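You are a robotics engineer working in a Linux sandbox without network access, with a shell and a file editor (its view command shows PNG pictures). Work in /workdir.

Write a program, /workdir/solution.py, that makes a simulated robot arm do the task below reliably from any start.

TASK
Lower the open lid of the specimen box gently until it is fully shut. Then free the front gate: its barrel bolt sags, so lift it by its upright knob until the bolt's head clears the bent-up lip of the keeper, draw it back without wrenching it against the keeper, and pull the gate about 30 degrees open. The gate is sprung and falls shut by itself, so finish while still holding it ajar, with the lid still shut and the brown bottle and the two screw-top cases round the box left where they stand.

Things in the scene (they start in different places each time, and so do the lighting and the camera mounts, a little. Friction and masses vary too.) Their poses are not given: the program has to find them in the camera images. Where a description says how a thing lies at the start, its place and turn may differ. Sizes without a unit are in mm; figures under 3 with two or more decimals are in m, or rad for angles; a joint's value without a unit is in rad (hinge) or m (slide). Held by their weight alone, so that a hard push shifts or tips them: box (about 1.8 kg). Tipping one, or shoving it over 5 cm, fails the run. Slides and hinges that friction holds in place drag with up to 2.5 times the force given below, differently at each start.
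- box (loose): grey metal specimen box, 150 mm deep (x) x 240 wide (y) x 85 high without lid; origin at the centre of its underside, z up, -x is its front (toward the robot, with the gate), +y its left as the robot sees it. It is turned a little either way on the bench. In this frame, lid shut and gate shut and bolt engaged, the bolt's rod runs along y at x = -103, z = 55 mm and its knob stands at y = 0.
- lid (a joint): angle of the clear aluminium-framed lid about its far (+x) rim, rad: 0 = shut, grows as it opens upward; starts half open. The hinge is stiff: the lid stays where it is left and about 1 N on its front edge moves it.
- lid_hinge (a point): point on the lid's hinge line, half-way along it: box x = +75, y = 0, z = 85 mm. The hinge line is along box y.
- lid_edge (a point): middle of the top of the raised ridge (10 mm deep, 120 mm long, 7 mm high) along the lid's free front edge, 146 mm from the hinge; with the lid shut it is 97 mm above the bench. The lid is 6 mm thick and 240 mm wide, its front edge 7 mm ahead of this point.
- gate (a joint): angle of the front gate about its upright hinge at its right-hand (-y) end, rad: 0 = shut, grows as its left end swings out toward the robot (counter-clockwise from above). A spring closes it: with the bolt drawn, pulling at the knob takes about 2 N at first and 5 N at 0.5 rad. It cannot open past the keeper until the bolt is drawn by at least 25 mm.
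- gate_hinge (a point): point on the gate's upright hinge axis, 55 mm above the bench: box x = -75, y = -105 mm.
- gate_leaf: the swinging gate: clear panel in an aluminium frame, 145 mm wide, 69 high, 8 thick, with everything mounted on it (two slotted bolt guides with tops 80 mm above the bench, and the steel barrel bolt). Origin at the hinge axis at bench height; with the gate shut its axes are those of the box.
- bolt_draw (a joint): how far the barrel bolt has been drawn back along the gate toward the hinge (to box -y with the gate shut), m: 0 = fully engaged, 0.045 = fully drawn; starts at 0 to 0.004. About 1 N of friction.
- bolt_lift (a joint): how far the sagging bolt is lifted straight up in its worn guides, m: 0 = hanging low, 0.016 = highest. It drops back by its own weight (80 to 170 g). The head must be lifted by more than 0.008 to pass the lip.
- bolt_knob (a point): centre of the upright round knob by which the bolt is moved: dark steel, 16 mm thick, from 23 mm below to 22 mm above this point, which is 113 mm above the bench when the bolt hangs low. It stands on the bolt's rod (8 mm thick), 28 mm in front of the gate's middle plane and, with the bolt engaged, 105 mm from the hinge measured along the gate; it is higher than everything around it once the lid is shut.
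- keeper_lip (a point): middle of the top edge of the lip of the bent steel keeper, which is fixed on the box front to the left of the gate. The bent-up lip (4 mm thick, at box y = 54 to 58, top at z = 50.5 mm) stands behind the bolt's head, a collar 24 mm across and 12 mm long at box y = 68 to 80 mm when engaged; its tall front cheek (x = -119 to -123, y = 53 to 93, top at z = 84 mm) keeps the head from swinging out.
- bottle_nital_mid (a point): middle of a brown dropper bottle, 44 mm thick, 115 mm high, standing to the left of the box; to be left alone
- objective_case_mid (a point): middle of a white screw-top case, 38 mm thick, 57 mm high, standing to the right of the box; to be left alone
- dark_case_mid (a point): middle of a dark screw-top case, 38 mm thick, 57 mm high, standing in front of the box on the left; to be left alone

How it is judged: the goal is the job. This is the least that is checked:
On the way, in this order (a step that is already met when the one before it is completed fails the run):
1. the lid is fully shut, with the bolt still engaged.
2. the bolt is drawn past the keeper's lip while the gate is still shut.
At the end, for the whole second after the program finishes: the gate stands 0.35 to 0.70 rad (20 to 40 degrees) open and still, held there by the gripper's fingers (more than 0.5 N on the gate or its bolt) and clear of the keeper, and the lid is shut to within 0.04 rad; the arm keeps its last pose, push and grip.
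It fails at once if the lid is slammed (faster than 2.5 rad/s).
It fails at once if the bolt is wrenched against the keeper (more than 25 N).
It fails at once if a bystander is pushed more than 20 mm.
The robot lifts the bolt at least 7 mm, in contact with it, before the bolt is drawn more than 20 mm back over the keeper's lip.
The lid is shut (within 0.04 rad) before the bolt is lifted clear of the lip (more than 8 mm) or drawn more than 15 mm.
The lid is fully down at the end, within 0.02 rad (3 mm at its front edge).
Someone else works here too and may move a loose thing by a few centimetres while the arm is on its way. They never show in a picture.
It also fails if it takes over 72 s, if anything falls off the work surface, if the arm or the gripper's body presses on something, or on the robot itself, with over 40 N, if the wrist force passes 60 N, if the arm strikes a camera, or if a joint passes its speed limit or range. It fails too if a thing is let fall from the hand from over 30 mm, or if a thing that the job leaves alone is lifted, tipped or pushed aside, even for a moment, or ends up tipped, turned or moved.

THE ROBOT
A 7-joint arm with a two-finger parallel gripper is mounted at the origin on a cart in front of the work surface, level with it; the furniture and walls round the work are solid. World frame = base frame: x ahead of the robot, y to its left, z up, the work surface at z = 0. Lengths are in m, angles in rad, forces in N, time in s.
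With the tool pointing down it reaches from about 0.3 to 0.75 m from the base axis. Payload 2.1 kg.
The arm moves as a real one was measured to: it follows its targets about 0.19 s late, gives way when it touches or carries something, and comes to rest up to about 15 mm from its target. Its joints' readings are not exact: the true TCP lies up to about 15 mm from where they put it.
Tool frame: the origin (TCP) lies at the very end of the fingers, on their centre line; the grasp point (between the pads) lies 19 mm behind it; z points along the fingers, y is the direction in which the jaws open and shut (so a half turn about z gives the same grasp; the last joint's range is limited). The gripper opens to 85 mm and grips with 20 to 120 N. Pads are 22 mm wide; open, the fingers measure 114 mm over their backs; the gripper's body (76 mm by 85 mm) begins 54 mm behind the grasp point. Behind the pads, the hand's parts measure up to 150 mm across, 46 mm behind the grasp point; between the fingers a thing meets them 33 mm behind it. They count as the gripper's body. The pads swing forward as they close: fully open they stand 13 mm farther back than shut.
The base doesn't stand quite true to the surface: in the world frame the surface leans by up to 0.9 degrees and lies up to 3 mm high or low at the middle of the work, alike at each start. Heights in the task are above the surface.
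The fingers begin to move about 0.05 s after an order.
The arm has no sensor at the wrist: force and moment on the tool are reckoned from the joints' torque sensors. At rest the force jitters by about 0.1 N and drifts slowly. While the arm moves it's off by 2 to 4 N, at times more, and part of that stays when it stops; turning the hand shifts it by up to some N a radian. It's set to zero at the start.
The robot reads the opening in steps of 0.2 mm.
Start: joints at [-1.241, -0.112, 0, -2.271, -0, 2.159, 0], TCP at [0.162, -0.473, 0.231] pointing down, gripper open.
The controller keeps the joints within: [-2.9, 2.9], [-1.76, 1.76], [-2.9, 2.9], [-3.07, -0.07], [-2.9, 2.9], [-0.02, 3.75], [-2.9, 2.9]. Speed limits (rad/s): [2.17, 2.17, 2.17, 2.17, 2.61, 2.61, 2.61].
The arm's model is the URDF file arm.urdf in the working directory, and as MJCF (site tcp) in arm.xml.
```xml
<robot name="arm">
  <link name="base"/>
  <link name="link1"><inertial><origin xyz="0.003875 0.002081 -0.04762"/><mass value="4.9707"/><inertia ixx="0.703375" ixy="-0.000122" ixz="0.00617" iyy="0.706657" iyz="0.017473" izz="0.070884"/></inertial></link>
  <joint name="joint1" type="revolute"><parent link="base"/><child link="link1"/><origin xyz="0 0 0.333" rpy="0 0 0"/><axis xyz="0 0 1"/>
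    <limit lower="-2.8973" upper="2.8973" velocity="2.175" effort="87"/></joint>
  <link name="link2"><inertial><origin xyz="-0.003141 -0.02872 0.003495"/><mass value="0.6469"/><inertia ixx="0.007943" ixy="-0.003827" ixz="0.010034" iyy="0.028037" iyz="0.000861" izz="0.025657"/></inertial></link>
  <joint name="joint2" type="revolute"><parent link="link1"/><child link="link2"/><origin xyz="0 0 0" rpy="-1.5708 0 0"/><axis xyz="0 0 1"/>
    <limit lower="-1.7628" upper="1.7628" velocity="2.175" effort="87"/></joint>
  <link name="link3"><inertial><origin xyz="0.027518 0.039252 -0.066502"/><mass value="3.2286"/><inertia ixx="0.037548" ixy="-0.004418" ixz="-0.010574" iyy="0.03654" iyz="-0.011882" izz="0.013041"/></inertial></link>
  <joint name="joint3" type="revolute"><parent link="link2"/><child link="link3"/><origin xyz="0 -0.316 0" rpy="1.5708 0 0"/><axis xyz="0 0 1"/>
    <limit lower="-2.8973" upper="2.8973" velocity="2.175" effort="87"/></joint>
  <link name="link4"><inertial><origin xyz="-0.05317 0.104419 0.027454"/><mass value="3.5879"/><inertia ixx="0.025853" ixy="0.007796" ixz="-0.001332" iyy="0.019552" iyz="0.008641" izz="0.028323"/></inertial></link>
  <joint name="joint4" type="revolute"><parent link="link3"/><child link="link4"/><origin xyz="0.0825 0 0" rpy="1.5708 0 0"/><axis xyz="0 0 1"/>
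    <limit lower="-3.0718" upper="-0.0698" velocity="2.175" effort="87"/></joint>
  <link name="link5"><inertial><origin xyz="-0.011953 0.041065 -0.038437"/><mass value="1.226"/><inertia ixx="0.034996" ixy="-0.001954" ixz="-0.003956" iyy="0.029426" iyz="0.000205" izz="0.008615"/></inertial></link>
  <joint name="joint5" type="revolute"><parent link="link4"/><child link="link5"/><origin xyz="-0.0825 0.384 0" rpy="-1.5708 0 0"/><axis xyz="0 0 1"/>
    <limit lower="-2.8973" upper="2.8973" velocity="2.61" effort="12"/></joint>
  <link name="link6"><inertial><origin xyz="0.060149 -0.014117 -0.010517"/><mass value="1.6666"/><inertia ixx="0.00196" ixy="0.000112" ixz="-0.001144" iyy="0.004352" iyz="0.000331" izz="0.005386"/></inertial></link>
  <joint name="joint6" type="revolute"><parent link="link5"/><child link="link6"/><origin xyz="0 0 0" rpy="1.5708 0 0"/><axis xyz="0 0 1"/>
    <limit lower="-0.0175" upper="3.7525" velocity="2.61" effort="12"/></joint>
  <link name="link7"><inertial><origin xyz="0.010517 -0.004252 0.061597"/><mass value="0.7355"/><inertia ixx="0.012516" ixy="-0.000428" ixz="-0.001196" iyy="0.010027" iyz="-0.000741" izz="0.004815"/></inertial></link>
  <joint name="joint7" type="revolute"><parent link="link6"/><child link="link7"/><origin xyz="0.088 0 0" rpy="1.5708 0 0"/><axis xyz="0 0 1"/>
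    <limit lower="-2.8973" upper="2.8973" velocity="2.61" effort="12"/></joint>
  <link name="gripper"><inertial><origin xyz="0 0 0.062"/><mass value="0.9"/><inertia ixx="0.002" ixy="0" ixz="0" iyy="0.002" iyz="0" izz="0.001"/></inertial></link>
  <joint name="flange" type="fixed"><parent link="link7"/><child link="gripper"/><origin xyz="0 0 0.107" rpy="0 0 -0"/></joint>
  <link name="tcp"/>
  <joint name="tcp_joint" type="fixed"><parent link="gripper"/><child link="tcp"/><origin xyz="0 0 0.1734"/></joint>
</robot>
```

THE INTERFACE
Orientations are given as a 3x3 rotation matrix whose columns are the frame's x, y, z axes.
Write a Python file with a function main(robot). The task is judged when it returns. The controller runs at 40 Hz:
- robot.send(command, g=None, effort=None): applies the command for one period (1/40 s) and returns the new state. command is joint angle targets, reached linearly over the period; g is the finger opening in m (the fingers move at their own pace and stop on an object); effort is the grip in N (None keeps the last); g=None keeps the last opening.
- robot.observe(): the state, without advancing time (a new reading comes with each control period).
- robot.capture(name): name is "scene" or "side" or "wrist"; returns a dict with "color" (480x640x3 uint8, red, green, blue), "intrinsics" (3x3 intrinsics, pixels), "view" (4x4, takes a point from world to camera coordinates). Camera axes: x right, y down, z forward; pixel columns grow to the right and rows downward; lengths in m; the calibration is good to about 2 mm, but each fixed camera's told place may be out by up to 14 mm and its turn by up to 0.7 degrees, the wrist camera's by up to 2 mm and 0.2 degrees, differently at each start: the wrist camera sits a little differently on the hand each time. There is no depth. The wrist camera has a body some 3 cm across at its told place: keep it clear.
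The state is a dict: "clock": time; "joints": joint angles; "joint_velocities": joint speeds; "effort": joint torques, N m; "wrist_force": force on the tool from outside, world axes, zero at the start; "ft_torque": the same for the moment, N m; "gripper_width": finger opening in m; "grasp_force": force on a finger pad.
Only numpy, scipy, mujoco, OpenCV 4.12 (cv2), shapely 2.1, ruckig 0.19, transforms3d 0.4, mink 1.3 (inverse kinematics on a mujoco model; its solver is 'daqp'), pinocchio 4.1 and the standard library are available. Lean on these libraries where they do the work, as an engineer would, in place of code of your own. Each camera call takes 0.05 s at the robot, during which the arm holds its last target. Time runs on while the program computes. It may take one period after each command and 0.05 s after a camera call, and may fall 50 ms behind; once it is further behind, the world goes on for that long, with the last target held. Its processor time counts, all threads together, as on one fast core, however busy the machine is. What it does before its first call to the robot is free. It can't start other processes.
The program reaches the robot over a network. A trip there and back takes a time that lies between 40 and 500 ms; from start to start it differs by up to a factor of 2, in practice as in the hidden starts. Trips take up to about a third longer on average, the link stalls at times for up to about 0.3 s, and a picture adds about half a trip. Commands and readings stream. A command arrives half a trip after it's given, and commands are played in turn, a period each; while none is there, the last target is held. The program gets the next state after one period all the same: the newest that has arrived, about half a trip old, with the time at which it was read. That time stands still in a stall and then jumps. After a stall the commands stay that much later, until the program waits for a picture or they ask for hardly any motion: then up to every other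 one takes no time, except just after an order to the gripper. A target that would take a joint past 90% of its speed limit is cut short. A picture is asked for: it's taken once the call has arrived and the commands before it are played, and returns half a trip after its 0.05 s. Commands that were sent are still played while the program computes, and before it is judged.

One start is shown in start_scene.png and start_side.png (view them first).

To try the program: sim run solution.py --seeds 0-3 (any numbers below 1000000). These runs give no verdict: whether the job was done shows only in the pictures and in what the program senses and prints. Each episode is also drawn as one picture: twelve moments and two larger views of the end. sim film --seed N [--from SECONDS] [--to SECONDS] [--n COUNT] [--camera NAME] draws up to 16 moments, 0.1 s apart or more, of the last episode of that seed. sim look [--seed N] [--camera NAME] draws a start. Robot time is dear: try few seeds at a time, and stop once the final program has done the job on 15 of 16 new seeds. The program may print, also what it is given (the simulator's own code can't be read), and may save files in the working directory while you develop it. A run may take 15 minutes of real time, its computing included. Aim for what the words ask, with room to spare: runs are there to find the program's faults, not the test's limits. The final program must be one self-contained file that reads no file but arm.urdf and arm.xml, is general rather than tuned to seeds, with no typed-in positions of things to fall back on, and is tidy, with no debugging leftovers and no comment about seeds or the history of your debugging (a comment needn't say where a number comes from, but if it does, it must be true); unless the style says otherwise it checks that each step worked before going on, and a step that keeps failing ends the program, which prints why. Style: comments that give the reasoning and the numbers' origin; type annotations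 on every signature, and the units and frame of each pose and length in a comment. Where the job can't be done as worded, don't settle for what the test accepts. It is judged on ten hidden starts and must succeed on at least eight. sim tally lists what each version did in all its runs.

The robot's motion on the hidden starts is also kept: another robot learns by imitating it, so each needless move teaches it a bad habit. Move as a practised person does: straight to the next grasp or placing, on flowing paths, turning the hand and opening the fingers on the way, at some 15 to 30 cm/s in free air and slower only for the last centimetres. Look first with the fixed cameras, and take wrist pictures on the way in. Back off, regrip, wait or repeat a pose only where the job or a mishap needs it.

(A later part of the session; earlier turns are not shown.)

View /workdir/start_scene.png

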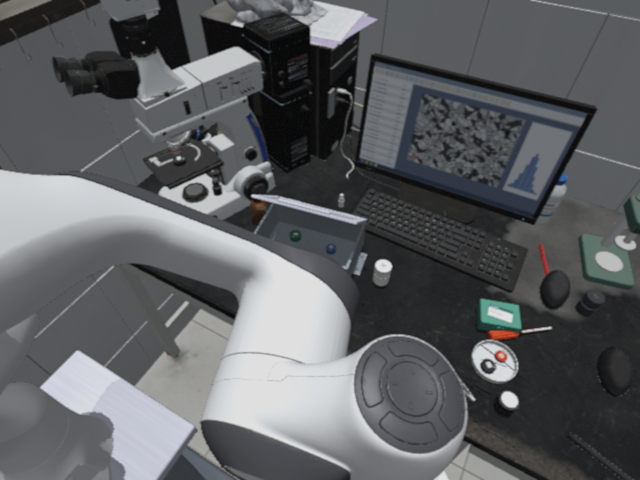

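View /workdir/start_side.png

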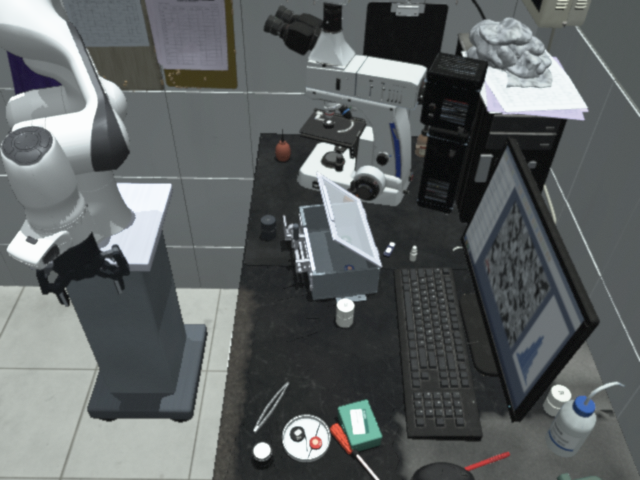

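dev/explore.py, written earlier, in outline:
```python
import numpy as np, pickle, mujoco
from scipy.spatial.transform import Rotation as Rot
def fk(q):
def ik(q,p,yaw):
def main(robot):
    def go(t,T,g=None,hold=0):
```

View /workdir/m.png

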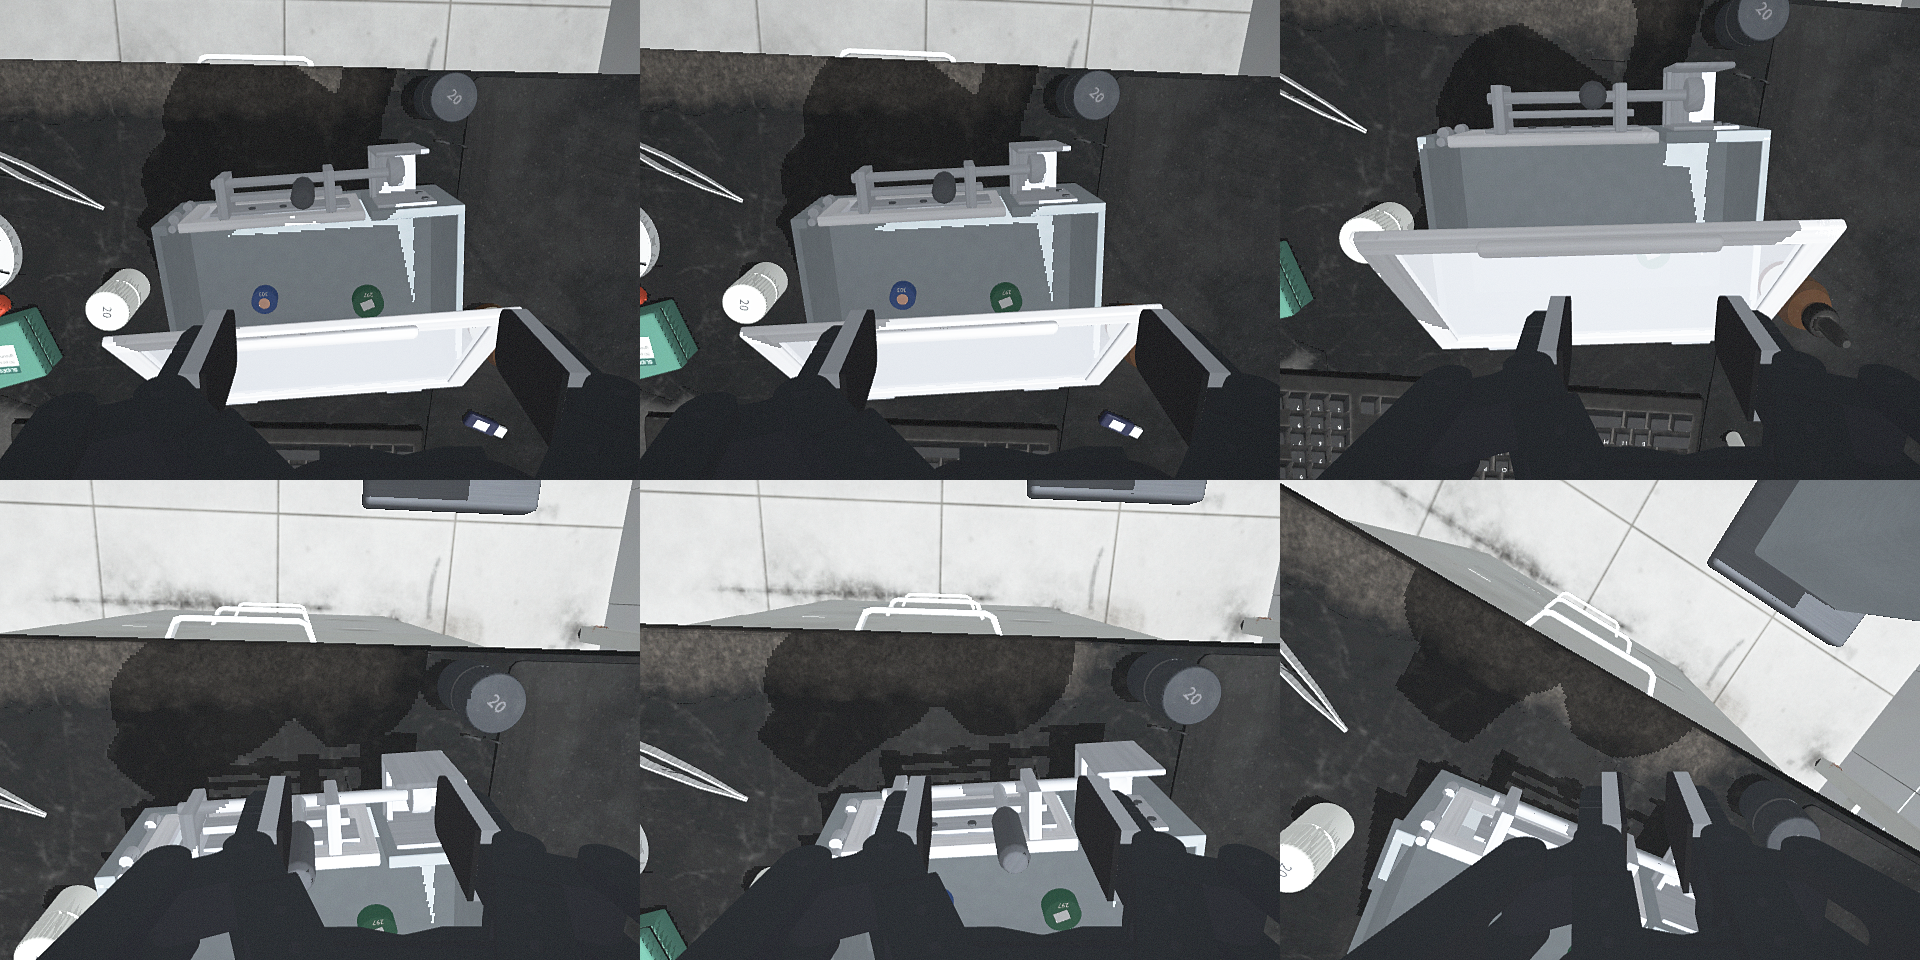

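```bash
cd /workdir; cat > dev/ident.py <<'E'
import pickle,numpy as np,sys
sys.path.insert(0,'dev')
from explore import *
from scipy.optimize import least_squares
from scipy.signal import savgol_filter
np.set_printoptions(precision=3,suppress=True,linewidth=200)
log,pics=pickle.load(open('data/explore0.pkl','rb'))
QT=np.array([l[0] for l in log]);Q=np.array([l[2]['joints'] for l in log]);V=np.array([l[2]['joint_velocities'] for l in log]);t=np.array([l[2]['clock'] for l in log]);E=np.array([l[2]['effort'] for l in log])
print(np.round(np.diff(t)[:78],3))
A=savgol_filter(V,7,2,deriv=1,delta=.025,axis=0)
Js=[];ID=[];G=[]
for q,v,a in zip(Q,V,A):
    d.qpos[:]=q;d.qvel[:]=0;mujoco.mj_forward(m,d);g=d.qfrc_bias.copy();d.qvel[:]=v;mujoco.mj_forward(m,d)
    J=np.zeros((6,7)); mujoco.mj_jacSite(m,d,J[:3],J[3:],0)
    Jf=np.zeros((6,7)); mujoco.mj_jacBody(m,d,Jf[:3],Jf[3:],m.body('gripper').id);Js.append(Jf)
    Ma=np.zeros(7);mujoco.mj_mulM(m,d,Ma,a);ID.append(Ma+d.qfrc_bias-g);G.append(g)
Js=np.array(Js);ID=np.array(ID);G=np.array(G)
n=len(Q);ok=np.ones(n,bool)
for k in (80,100,162,272,416): ok[k-4:k+10]=False
Kq=np.array([40,30,50,25,35,25,10.]);Kqd=np.array([4,6,5,5,3,2,1.])
def res(p,full=False):
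    dl,kx,kr,dx,dr=p[:5];f=p[5:12];b=p[12:19]
    qt=np.stack([np.interp(np.arange(n)-dl,np.arange(n),QT[:,j]) for j in range(7)],1)
    K=np.einsum('nij,i,nik->njk',Js,np.r_[[kx]*3,[kr]*3],Js)+np.diag(Kq)
    D=np.einsum('nij,i,nik->njk',Js,np.r_[[dx]*3,[dr]*3],Js)+np.diag(Kqd+p[19:26])
    r=np.einsum('njk,nk->nj',K,qt-Q)-np.einsum('njk,nk->nj',D,V)-ID
    if full: return r
    return np.r_[((r-f*np.sign(V)-b)*(abs(V)>.015)*ok[:,None]).ravel(),p[19:26]*.3,b*.3]
s=least_squares(res,np.r_[7,400,15,37,2,np.ones(7)*.5,np.zeros(14)],x_scale='jac',loss='soft_l1',f_scale=.2)
print(s.x[:5],s.x[5:12],s.x[12:19],s.x[19:],np.std(s.fun[s.fun!=0]),sep='\n')
r=res(s.x,True)
for i in range(0,n,8): print(i,r[i].round(2),V[i].round(2),(E[i]-G[i]-ID[i]).round(2))
E
python dev/ident.py
```

```text
[0.025 0.025 0.025 0.025 0.025 0.025 0.025 0.025 0.025 0.025 0.025 0.025 0.025 0.025 0.025 0.025 0.025 0.017 0.033 0.025 0.025 0.017 0.033 0.025 0.025 0.025 0.017 0.033 0.025 0.025 0.025 0.025 0.025
 0.025 0.025 0.025 0.017 0.033 0.025 0.025 0.025 0.025 0.025 0.017 0.033 0.025 0.025 0.025 0.025 0.025 0.025 0.025 0.025 0.025 0.025 0.025 0.025 0.025 0.025 0.025 0.025 0.025 0.025 0.025 0.025 0.017
 0.033 0.025 0.025 0.017 0.033 0.017 0.033 0.025 0.017 0.033 0.025 0.025]
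[  9.244 390.716  14.167  34.845   1.828]
[0.799 1.073 0.501 0.943 0.498 0.603 0.39 ]
[-0.35  -0.711 -0.451  0.219  0.    -0.029  0.022]
[ 0.682  1.836 -0.005  0.859  0.     0.338  0.229]
0.10139689051532674
0 [-0.01  0.08 -0.01  0.02  0.   -0.05  0.  ] [ 0.  0. -0.  0.  0.  0. -0.] [-0.14 -0.08 -0.15 -0.43 -0.   -0.12 -0.03]
8 [-0.02  0.04 -0.02  0.04  0.01 -0.04  0.01] [ 0.  0.  0.  0. -0. -0.  0.] [-0.09 -0.11 -0.1  -0.48 -0.01 -0.17 -0.03]
16 [ 0.27 -0.1   0.06  0.01 -0.03 -0.08 -0.15] [0.   0.   0.01 0.   0.   0.   0.  ] [ 0.11 -0.26 -0.09 -0.5  -0.06 -0.29 -0.19]
24 [ 0.28 -0.93  0.04  0.03 -0.06 -0.23 -0.36] [ 0.16 -0.    0.   -0.   -0.   -0.   -0.1 ] [ 0.19 -1.02 -0.01 -0.14 -0.01 -0.16 -0.35]
32 [ 0.24 -1.62 -0.03  0.05 -0.01 -0.58 -0.35] [ 0.37 -0.02  0.01 -0.   -0.   -0.   -0.24] [ 0.43 -2.25  0.23  0.6   0.24 -0.22 -0.3 ]
40 [ 0.27 -1.62 -0.03  0.89  0.02 -0.61 -0.35] [ 0.58 -0.07  0.01 -0.   -0.   -0.06 -0.37] [ 0.83 -2.37  0.65  1.39  0.46 -0.33 -0.3 ]
48 [ 0.4  -1.3   0.06  1.16  0.02 -0.63 -0.35] [ 0.69 -0.01  0.01  0.11 -0.   -0.1  -0.46] [ 0.37 -1.64  0.21  1.34  0.25 -0.4  -0.28]
56 [ 0.49  0.43  0.12  1.14  0.01 -0.64 -0.36] [ 0.66  0.05  0.    0.24 -0.   -0.14 -0.51] [ 0.66 -0.31  0.46  1.56  0.31 -0.46 -0.3 ]
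64 [ 0.49  0.35  0.04  1.13 -0.02 -0.65 -0.37] [ 0.52  0.21 -0.    0.36 -0.   -0.13 -0.49] [ 2.01 -0.8   1.66  2.96  0.92  0.43 -0.13]
72 [ 0.87  0.34  0.22  1.31 -0.06 -0.63 -0.45] [ 0.34  0.26 -0.    0.36 -0.   -0.11 -0.39] [ 1.75 -1.33  1.25  3.53  0.78  0.61 -0.13]
80 [ 1.82  1.54  0.79  1.34 -0.03 -0.59 -0.19] [-0.    0.03 -0.    0.04 -0.   -0.02 -0.04] [ 5.26 -0.02  4.02  3.93  1.11  0.58 -0.2 ]
88 [-0.04  0.26 -0.82  1.21 -0.14 -0.65 -0.36] [-0.   -0.    0.    0.01  0.   -0.01 -0.01] [ 2.22 -1.49  1.47  3.25  0.96  0.34 -0.18]
96 [-0.03  0.23 -0.81  1.22 -0.14 -0.65 -0.36] [-0.  0. -0.  0. -0. -0. -0.] [ 2.19 -1.43  1.43  3.16  0.92  0.3  -0.17]
104 [-0.04  0.22 -0.82  1.22 -0.14 -0.64 -0.37] [ 0.  0. -0.  0.  0. -0.  0.] [ 2.18 -1.41  1.41  3.17  0.92  0.32 -0.18]
112 [ 0.07  0.27 -0.72  1.21 -0.13 -0.64 -0.36] [ 0.  0. -0.  0.  0.  0.  0.] [ 2.22 -1.37  1.44  3.12  0.91  0.29 -0.18]
120 [ 0.52  0.33 -0.43  1.2   0.   -0.46 -0.12] [ 0.04  0.11 -0.    0.12 -0.   -0.   -0.  ] [ 2.78 -2.    1.84  4.    1.17  0.83  0.13]
128 [ 0.46  0.24 -0.48  1.18  0.16 -0.29  0.43] [ 0.11  0.32  0.    0.32 -0.    0.    0.01] [ 3.04 -0.73  2.14  3.36  1.4   1.22  0.77]
136 [ 0.44  0.24 -0.47  1.19  0.1  -0.36  0.41] [ 0.08  0.32 -0.    0.3  -0.    0.    0.06] [ 2.91 -1.05  2.04  3.09  1.21  0.77  0.67]
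144 [ 0.33  0.34 -0.62  1.21  0.07 -0.55  0.41] [ 0.    0.11 -0.    0.11  0.    0.    0.  ] [ 2.74 -1.71  1.82  3.98  1.23  0.98  0.73]
152 [-0.    0.13 -0.88  1.23  0.07 -0.65  0.41] [-0.   -0.    0.    0.02 -0.   -0.01  0.  ] [ 3.15 -0.78  2.28  2.95  1.38  0.6   0.72]
160 [ 0.01 -0.01 -0.86  1.24  0.08 -0.64  0.41] [ 0. -0.  0.  0. -0. -0.  0.] [ 2.86 -1.25  1.99  3.16  1.3   0.6   0.71]
168 [ 0.03  0.04 -0.85  1.19  0.07 -0.65  0.41] [-0.  0.  0.  0. -0. -0.  0.] [ 2.93 -1.2   2.07  3.08  1.31  0.56  0.69]
176 [-0.15 -0.34 -0.89  0.72  0.05 -0.65  0.38] [ 0. -0. -0.  0.  0. -0. -0.] [ 2.65 -1.7   1.91  2.76  1.25  0.62  0.66]
184 [-1.19 -2.19 -0.99 -0.7  -0.11 -0.36 -0.04] [-0.03 -0.08 -0.04 -0.14 -0.   -0.   -0.  ] [ 0.92 -3.41  1.16  1.03  0.79  0.75  0.19]
192 [-1.06 -1.85 -0.86 -0.62 -0.25  0.5  -0.37] [-0.2  -0.43 -0.01 -0.55  0.    0.   -0.15] [ 1.38 -2.86  1.53  0.87  0.79  1.58 -0.14]
200 [-1.1  -1.76 -0.92 -0.66 -0.17  0.57 -0.36] [-0.23 -0.56 -0.01 -0.64  0.    0.06 -0.22] [ 0.03 -3.22  0.16  0.94  0.4   1.49 -0.22]
208 [-1.02 -1.69 -0.76 -0.66 -0.13  0.58 -0.35] [-0.08 -0.34 -0.   -0.37 -0.    0.06 -0.08] [ 0.64 -2.04  0.87  0.41  0.69  1.62 -0.13]
216 [-0.24 -1.82  0.03 -0.71 -0.12  0.59 -0.37] [-0.   -0.07  0.   -0.11  0.    0.06 -0.  ] [ 1.82 -3.08  2.07  1.37  0.99  1.83 -0.09]
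224 [-0.3   0.16 -0.02 -0.68 -0.1   0.58 -0.37] [-0.    0.   -0.   -0.18 -0.    0.22  0.  ] [ 1.82 -1.19  2.06  0.77  0.95  1.29 -0.19]
232 [-0.29  0.22 -0.02 -0.65 -0.12  0.57 -0.37] [ 0.    0.13  0.   -0.26 -0.    0.41  0.  ] [ 0.76 -0.6   1.03  0.55  0.43  1.35 -0.21]
240 [-0.3   0.36 -0.01 -0.76 -0.16  0.56 -0.37] [ 0.    0.22 -0.   -0.18  0.    0.38 -0.  ] [ 1.07 -1.25  1.34  1.29  0.54  1.57 -0.18]
248 [-0.32  0.44 -0.03 -0.83 -0.17  0.56 -0.37] [ 0.    0.12 -0.   -0.04  0.    0.14  0.  ] [ 1.03 -0.31  1.33  0.08  0.37  1.17 -0.24]
256 [-0.32 -0.11 -0.04 -0.39 -0.15  0.56 -0.36] [ 0.   -0.    0.    0.    0.    0.01 -0.  ] [ 1.24 -0.96  1.53  0.78  0.48  1.32 -0.2 ]
264 [-0.29 -0.41 -0.01 -0.26 -0.15  0.57 -0.36] [ 0.  0. -0.  0.  0.  0. -0.] [ 1.47 -1.12  1.77  0.86  0.55  1.36 -0.18]
272 [-0.28 -0.41 -0.   -0.24 -0.14  0.58 -0.37] [-0. -0.  0. -0.  0.  0.  0.] [ 1.52 -1.06  1.79  0.81  0.57  1.34 -0.18]
280 [-0.31 -0.43 -0.03 -0.24 -0.14  0.58 -0.36] [ 0.  0.  0.  0. -0.  0.  0.] [ 1.52 -1.07  1.82  0.81  0.57  1.35 -0.17]
288 [-0.31 -0.99 -0.03  0.2  -0.14  0.51 -0.36] [ 0. -0.  0. -0. -0.  0.  0.] [ 1.57 -1.62  1.87  1.23  0.59  1.26 -0.19]
296 [-0.31 -1.78 -0.02  1.06 -0.15  0.17 -0.36] [-0.   -0.02 -0.   -0.   -0.    0.   -0.  ] [ 1.97 -2.44  2.26  2.08  0.71  0.93 -0.16]
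304 [-0.3  -1.73 -0.01  1.02 -0.14 -0.14 -0.36] [-0.   -0.04  0.    0.   -0.   -0.    0.  ] [ 1.35 -2.47  1.62  2.13  0.5   0.61 -0.19]
312 [-0.3  -1.72 -0.02  0.91 -0.14 -0.16 -0.36] [-0.   -0.01  0.   -0.   -0.   -0.    0.  ] [ 1.72 -2.48  2.01  1.91  0.62  0.5  -0.19]
320 [-0.31 -1.61 -0.02  0.86 -0.14 -0.16 -0.36] [ 0. -0.  0. -0. -0. -0. -0.] [ 1.6  -2.39  1.89  1.89  0.58  0.52 -0.2 ]
328 [-0.28 -1.61 -0.    0.86 -0.14 -0.16 -0.36] [-0.  0. -0.  0.  0. -0. -0.] [ 1.64 -2.3   1.92  1.81  0.58  0.5  -0.2 ]
336 [-0.3  -1.59 -0.02  0.84 -0.14 -0.17 -0.36] [-0.  0.  0.  0.  0.  0.  0.] [ 1.61 -2.32  1.89  1.84  0.57  0.51 -0.2 ]
344 [-0.31 -1.58 -0.02  0.83 -0.14 -0.17 -0.36] [ 0.  0. -0.  0. -0. -0. -0.] [ 1.65 -2.37  1.92  1.9   0.6   0.53 -0.19]
352 [-0.76 -1.44 -0.36  1.03 -0.15 -0.14 -0.37] [-0.   -0.   -0.    0.    0.   -0.   -0.01] [ 1.18 -2.29  1.6   2.18  0.6   0.59 -0.18]
360 [-1.24 -0.32 -0.67  1.14 -0.18 -0.25 -0.38] [-0.05  0.    0.    0.03  0.    0.   -0.05] [ 0.45 -1.4   0.98  2.43  0.46  0.54 -0.2 ]
368 [-1.12  0.43 -0.69  1.09 -0.17 -0.5  -0.36] [-0.12  0.03 -0.    0.08 -0.   -0.   -0.11] [ 0.53 -0.72  0.94  2.35  0.48  0.16 -0.22]
376 [-1.16  0.41 -0.77  1.08 -0.15 -0.64 -0.36] [-0.09  0.09  0.    0.1   0.    0.   -0.09] [ 0.62 -1.11  1.    2.56  0.55 -0.01 -0.23]
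384 [-1.19  0.43 -0.75  1.1  -0.14 -0.64 -0.36] [-0.02  0.06  0.    0.05  0.   -0.   -0.02] [ 0.72 -1.27  1.19  2.87  0.63  0.13 -0.2 ]
392 [-0.84  0.43 -0.42  1.12 -0.15 -0.63 -0.37] [-0.    0.01 -0.    0.01 -0.   -0.   -0.  ] [ 1.09 -0.89  1.53  3.13  0.67  0.5  -0.11]
400 [-0.85  0.33 -0.43  1.12 -0.14 -0.64 -0.36] [ 0.  0.  0.  0. -0. -0. -0.] [ 0.87 -1.01  1.31  3.06  0.58  0.44 -0.14]
408 [-0.83  0.35 -0.41  1.1  -0.15 -0.64 -0.37] [-0.  0. -0.  0. -0.  0.  0.] [ 0.8  -1.03  1.23  3.06  0.57  0.44 -0.14]
416 [-0.85  0.35 -0.43  1.11 -0.15 -0.64 -0.36] [ 0. -0. -0. -0. -0.  0. -0.] [ 0.92 -0.96  1.35  2.92  0.59  0.36 -0.14]
424 [-0.85  0.34 -0.43  1.1  -0.15 -0.64 -0.37] [ 0.  0.  0.  0.  0. -0.  0.] [ 0.93 -1.01  1.36  3.01  0.61  0.42 -0.14]
432 [-1.02  0.31 -0.56  1.03 -0.15 -0.64 -0.37] [ 0.    0.    0.    0.   -0.   -0.   -0.05] [ 0.81 -0.98  1.29  2.8   0.6   0.35 -0.15]
440 [-1.17  0.08 -0.66  0.68 -0.16 -0.64 -0.37] [-0.03  0.    0.   -0.   -0.   -0.   -0.26] [ 0.13 -0.87  0.67  2.52  0.44  0.56 -0.12]
448 [-1.14 -0.33 -0.68 -0.02 -0.16 -0.62 -0.36] [-0.07 -0.    0.   -0.    0.   -0.01 -0.52] [ 1.06 -1.58  1.52  1.97  0.77  0.54 -0.07]
456 [-1.15 -0.93 -0.73 -0.76 -0.14 -0.62 -0.35] [-0.1   0.   -0.   -0.   -0.   -0.01 -0.68] [ 1.43 -2.19  1.86  0.88  0.9   0.26 -0.06]
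464 [-1.16 -1.84 -0.75 -0.69 -0.13 -0.49 -0.35] [-0.09  0.   -0.   -0.03 -0.   -0.   -0.66] [ 1.66 -2.53  2.07 -0.11  0.94 -0.12 -0.1 ]
472 [-1.17 -1.81 -0.74 -0.7  -0.12 -0.42 -0.35] [-0.06 -0.03 -0.   -0.04 -0.    0.   -0.47] [ 1.31 -3.66  1.74  0.99  0.91  0.22 -0.09]
480 [-1.18 -1.78 -0.72 -0.73 -0.13 -0.41 -0.36] [-0.02 -0.03  0.   -0.03 -0.   -0.   -0.2 ] [ 1.66 -2.62  2.12 -0.35  0.95 -0.27 -0.12]
488 [-0.99 -1.82 -0.52 -0.71 -0.15 -0.39 -0.37] [-0.   -0.01 -0.   -0.01  0.   -0.   -0.04] [ 2.06 -2.62  2.55 -0.07  1.04 -0.03 -0.08]
496 [-0.99 -1.78 -0.53 -0.72 -0.15 -0.39 -0.37] [ 0.    0.   -0.   -0.    0.    0.   -0.01] [ 2.29 -2.48  2.78 -0.21  1.11 -0.08 -0.06]
504 [-0.98 -1.79 -0.52 -0.7  -0.15 -0.39 -0.37] [-0.  0.  0. -0.  0.  0. -0.] [ 2.41 -2.59  2.89 -0.08  1.17 -0.03 -0.04]
512 [-1.   -1.8  -0.53 -0.69 -0.15 -0.38 -0.37] [-0. -0. -0.  0.  0. -0. -0.] [ 2.34 -2.61  2.83 -0.12  1.15 -0.07 -0.06]
```

```bash
cd /workdir; cat > dev/c.py <<'E'
import pickle,numpy as np,cv2,sys
log,pics=pickle.load(open('data/explore0.pkl','rb'))
w=[c['color'][...,::-1] for n,c,s in pics if n=='wrist']
a=cv2.resize(w[2][40:370,50:590],None,fx=3.3,fy=3.3,interpolation=cv2.INTER_CUBIC)
cv2.imwrite('m.png',a)
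a=cv2.resize(w[1][120:260,130:490],None,fx=5,fy=5,interpolation=cv2.INTER_CUBIC)
b=cv2.resize(w[4][240:420,180:580],None,fx=4.5,fy=4.5,interpolation=cv2.INTER_CUBIC)
cv2.imwrite('m2.png',np.vstack([a,b]))
E
python dev/c.py
```

View /workdir/m.png

View /workdir/m2.png

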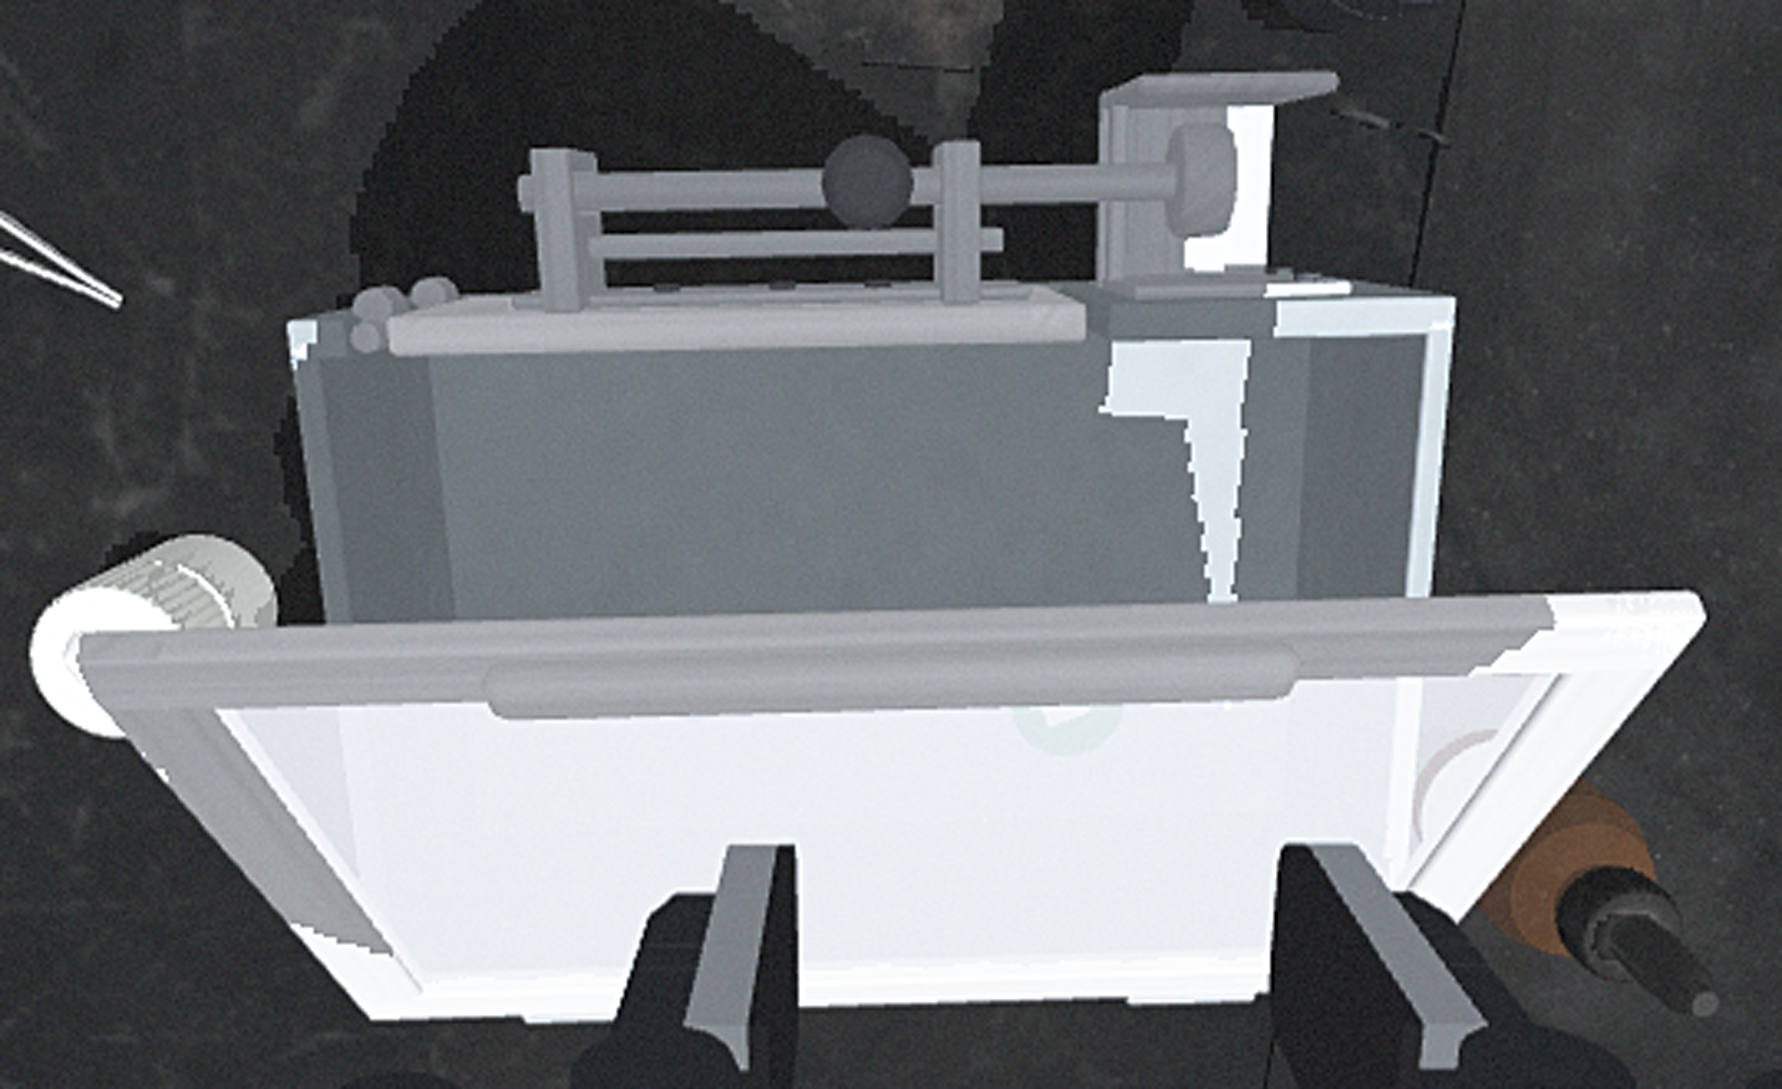

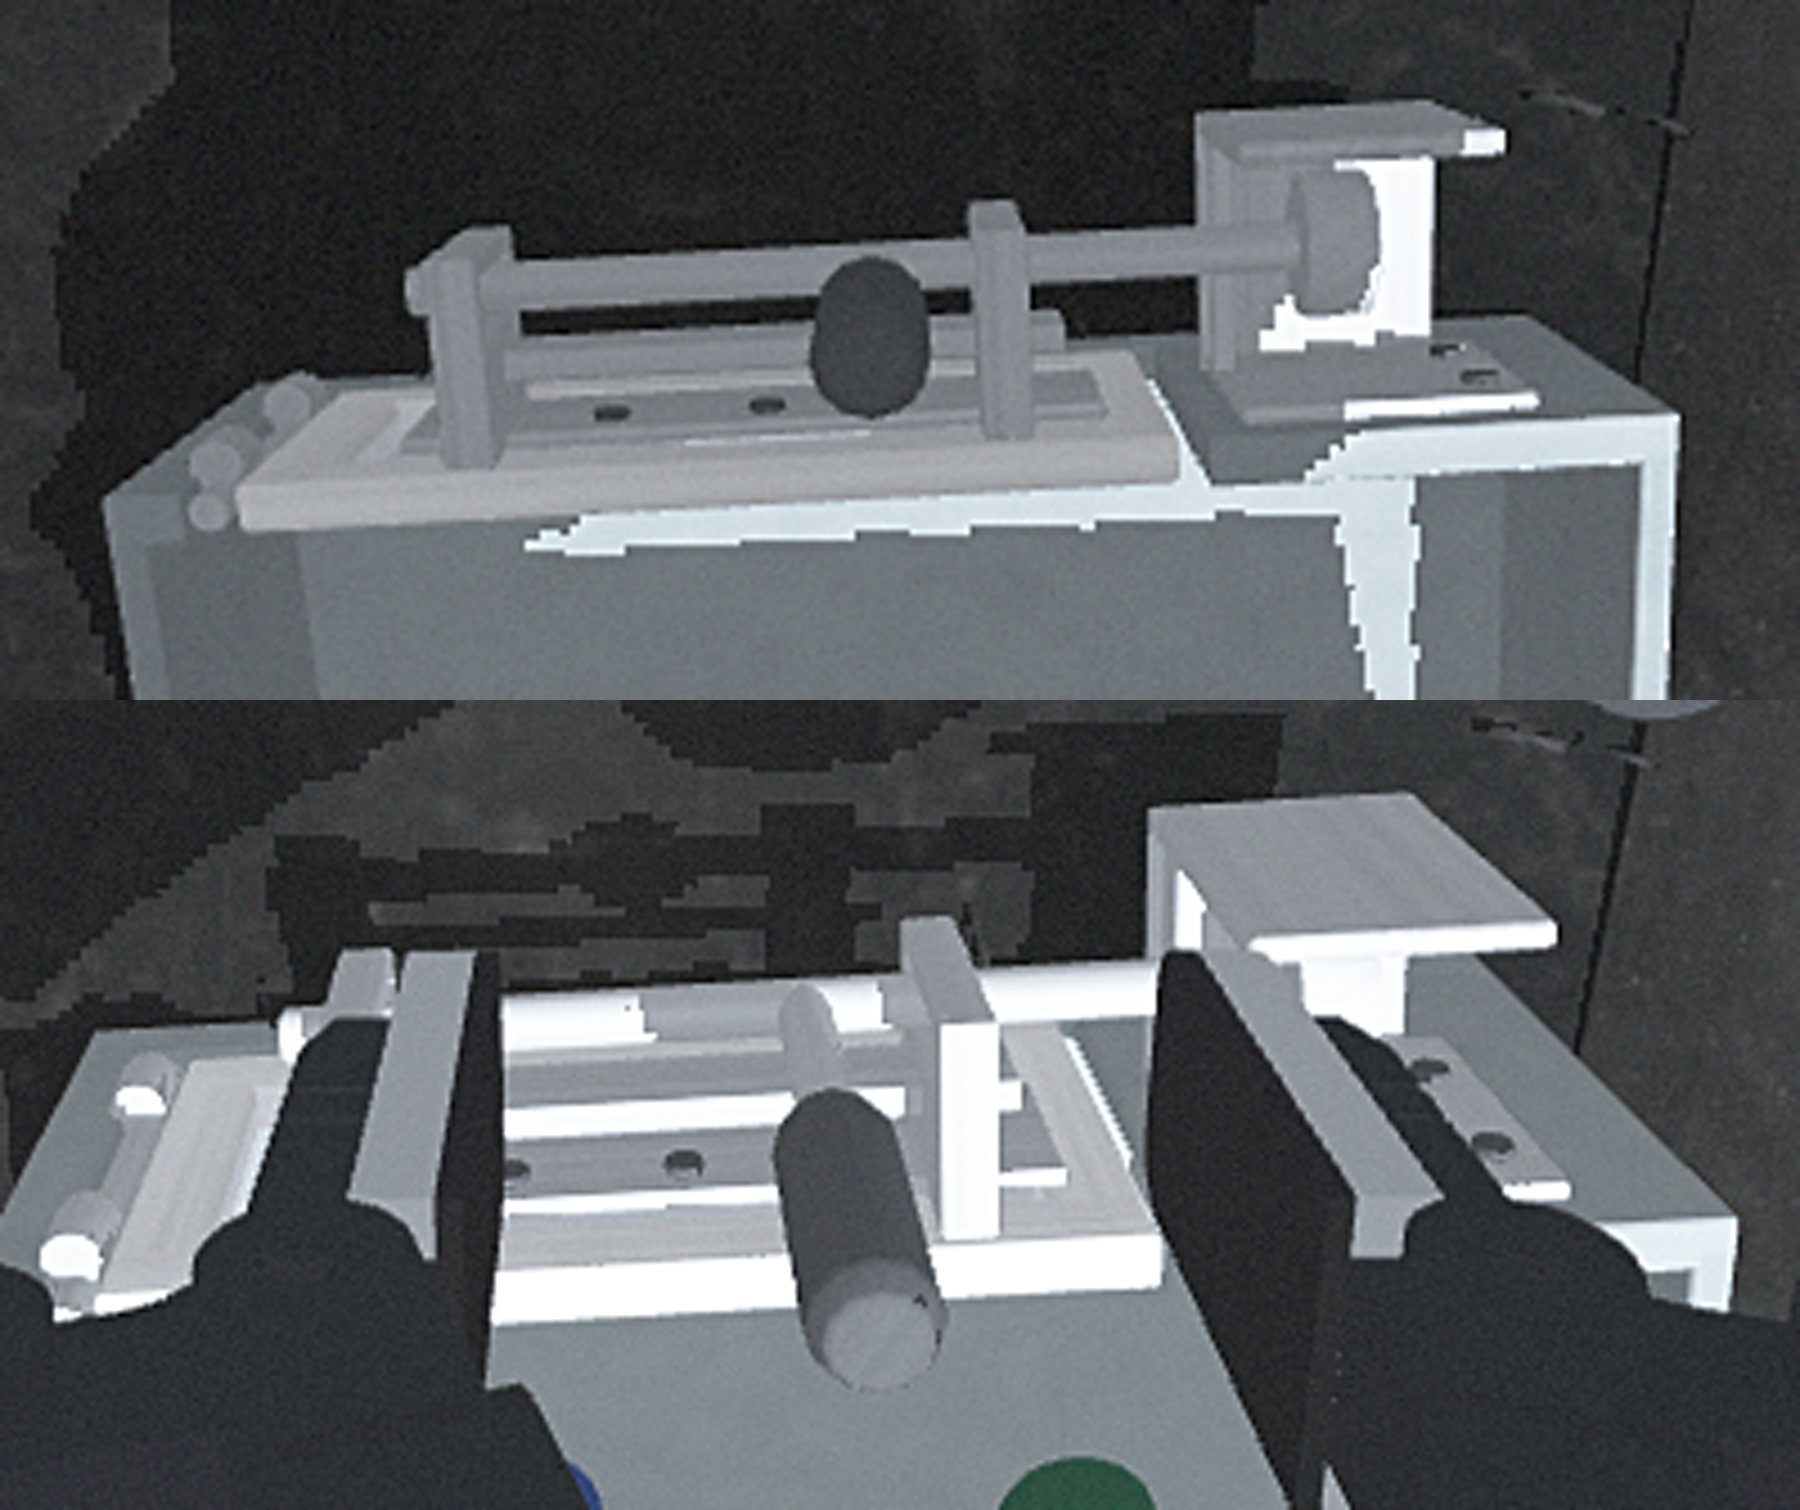

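```bash
cd /workdir; cat > dev/d.py <<'E'
import pickle,numpy as np,cv2,sys
from scipy.optimize import least_squares
from scipy.spatial.transform import Rotation as Rot
np.set_printoptions(precision=1,suppress=True,linewidth=200)
log,pics=pickle.load(open('data/explore0.pkl','rb'))
w=[c for n,c,s in pics if n=='wrist']
cams={'A':(w[2],50,40,3.3),'B':(w[1],130,120,5),'C':(w[4],180,240-700/4.5,4.5)}
P=dict(FLt=dict(A=(1455,297),B=(1679,413),C=(1738,1218)),FRt=dict(A=(287,321),B=(104,498)),FLb=dict(A=(1365,283),B=(1527,316)),FRb=dict(B=(260,384),C=(97,1033)),
ckTL=dict(A=(1338,74),B=(1505,128),C=(1556,920)),ckTR=dict(A=(1140,75),B=(1240,143),C=(1250,937)),ckBR=dict(A=(1100,95),B=(1197,114),C=(1149,808)),ckBL=dict(B=(1431,100),C=(1410,793)),
g1FL=dict(A=(979,141),C=(996,1022)),g1FR=dict(A=(946,142),C=(941,1023)),g1BL=dict(A=(979,300),B=(1031,436),C=(999,1238)),g1bR=dict(B=(970,203),C=(902,919)),g1bL=dict(B=(1015,200),C=(951,916)),
g2FR=dict(A=(530,150),B=(428,260)),g2FL=dict(A=(570,149),B=(474,258)),g2BR=dict(A=(544,311),B=(444,470)),g2bL=dict(A=(596,153),B=(510,227)),
gateFL=dict(A=(1085,298),B=(1179,444),C=(1160,1234)),gateBL=dict(A=(1086,337),B=(1178,480),C=(1161,1285)),gateFR=dict(A=(389,318),B=(240,487)),rod=dict(A=(518,193),B=(405,291)),
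knob=dict(A=(868,180),B=(869,365),C=(878,1338)),inL=dict(A=(1428,333),B=(1641,463)),bar=dict(A=(1002,229),B=(1062,325),C=(1022,1082)),plate=dict(A=(1349,284),B=(1536,392),C=(1567,1182)),plateR=dict(A=(1133,287),B=(1246,408)))
def pr(c,X):
    x=c['intrinsics']@(c['view'][:3,:3]@X+c['view'][:3,3]);return x[:2]/x[2]
names=list(P)
def res(p):
    r=[]
    for i,n in enumerate(names):
        for k,uv in P[n].items():
            c,ox,oy,s=cams[k];j='ABC'.index(k)
            R=Rot.from_rotvec(p[3:6]+p[6+6*j+3:12+6*j]).as_matrix()
            r+=list(pr(c,R@p[24+3*i:27+3*i]+p[:3]+p[6+6*j:9+6*j])-(np.array([ox,oy])+(np.array(uv)+.5)/s-.5))
    X=dict(zip(names,p[24:].reshape(-1,3)))
    r+=list((X['ckTL']-[-.123,.093,.084])*2e3)+list((X['ckTR']-[-.123,.053,.084])*2e3)+list((X['FLt'][1:]-[.12,.085])*2e3)+list((X['FRt'][1:]-[-.12,.085])*2e3)+[(X['FLt'][0]-X['FRt'][0])*2e3,(X['knob'][2]-.135)*1e3,(X['knob'][0]+.103)*2e3,X['FRb'][2]*1e3,(X['rod'][0]+.103)*2e3]
    r+=list(p[6:24]*np.tile([500]*3+[300]*3,3))
    return r
s=least_squares(res,np.r_[.565,-.291,0,0,0,.05,np.zeros(18),np.tile([-.1,0,.05],len(names))],x_scale='jac')
print(s.x[:24].reshape(4,6)*1000,np.std(s.fun))
for n,x in zip(names,s.x[24:].reshape(-1,3)):print(n,x*1000)
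# finger tips
c=w[2];T=np.array([[-0.0008,0.9587,0.2843,-0.0729],[-1,-0.0009,0.0002,0.0142],[0.0004,-0.2843,0.9587,-0.1434]])
for uv in [(778,846),(727,846),(1310,846),(1357,846),(793,846),(1283,846)]:
    u=np.array([50,40])+(np.array(uv)+.5)/3.3-.5;dd=T[:,:3]@np.linalg.solve(c['intrinsics'],np.r_[u,1]);print((T[:,3]+dd*(-.011-T[0,3])/dd[0])*1000)
print([s_['gripper_width'] for n,c,s_ in pics])
E
python dev/d.py
```

```text
[[ 577.4 -307.1    9.6  -40.9  -22.7   84.8]
 [   0.2   -0.1    0.6    3.8   -1.    -0.2]
 [  -0.1   -1.7   -0.7   -3.9    1.6   -0.2]
 [  -0.1    1.8    0.1    0.1   -0.6    0.4]] 0.6382839995934066
FLt [-78.7 120.1  85.1]
FRt [ -78.7 -120.    85. ]
FLb [-79.3 123.2   9.8]
FRb [ -78.7 -118.4    0.1]
ckTL [-123.    92.8   83.9]
ckTR [-123.    53.1   84. ]
ckBR [-123.    53.6   35.7]
ckBL [-123.5   93.3   36.7]
g1FL [-111.3   21.2   80.3]
g1FR [-111.2   14.3   79.4]
g1BL [-79.9  21.2  81.7]
g1bR [-111.5   14.5   45.9]
g1bL [-111.6   21.9   45.9]
g2FR [-111.1  -69.5   76.8]
g2FL [-111.2  -61.8   77.4]
g2BR [-79.3 -69.2  80.3]
g2bL [-111.6  -61.5   45.5]
gateFL [-79.   43.3  82. ]
gateBL [-71.9  43.4  82.7]
gateFR [ -78.5 -100.6   81. ]
rod [-103.1  -78.    53.2]
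knob [-103.    -2.6  135. ]
inL [-71.7 114.   87.2]
bar [-93.9  27.9  64.8]
plate [-81.7  99.8  78.8]
plateR [-81.6  54.4  77.5]
[-11.   25.4 -10.1]
[-11.   30.4 -10.1]
[-11.  -27.5  -9.9]
[-11.  -32.2  -9.9]
[-11.   23.9 -10.1]
[-11.  -24.8  -9.9]
[0.08541, 0.084972, 0.084972, 0.084972, 0.084972, 0.049932000000000004, 0.049932000000000004, 0.049932000000000004, 0.049932000000000004, 0.049932000000000004, 0.015987]
```

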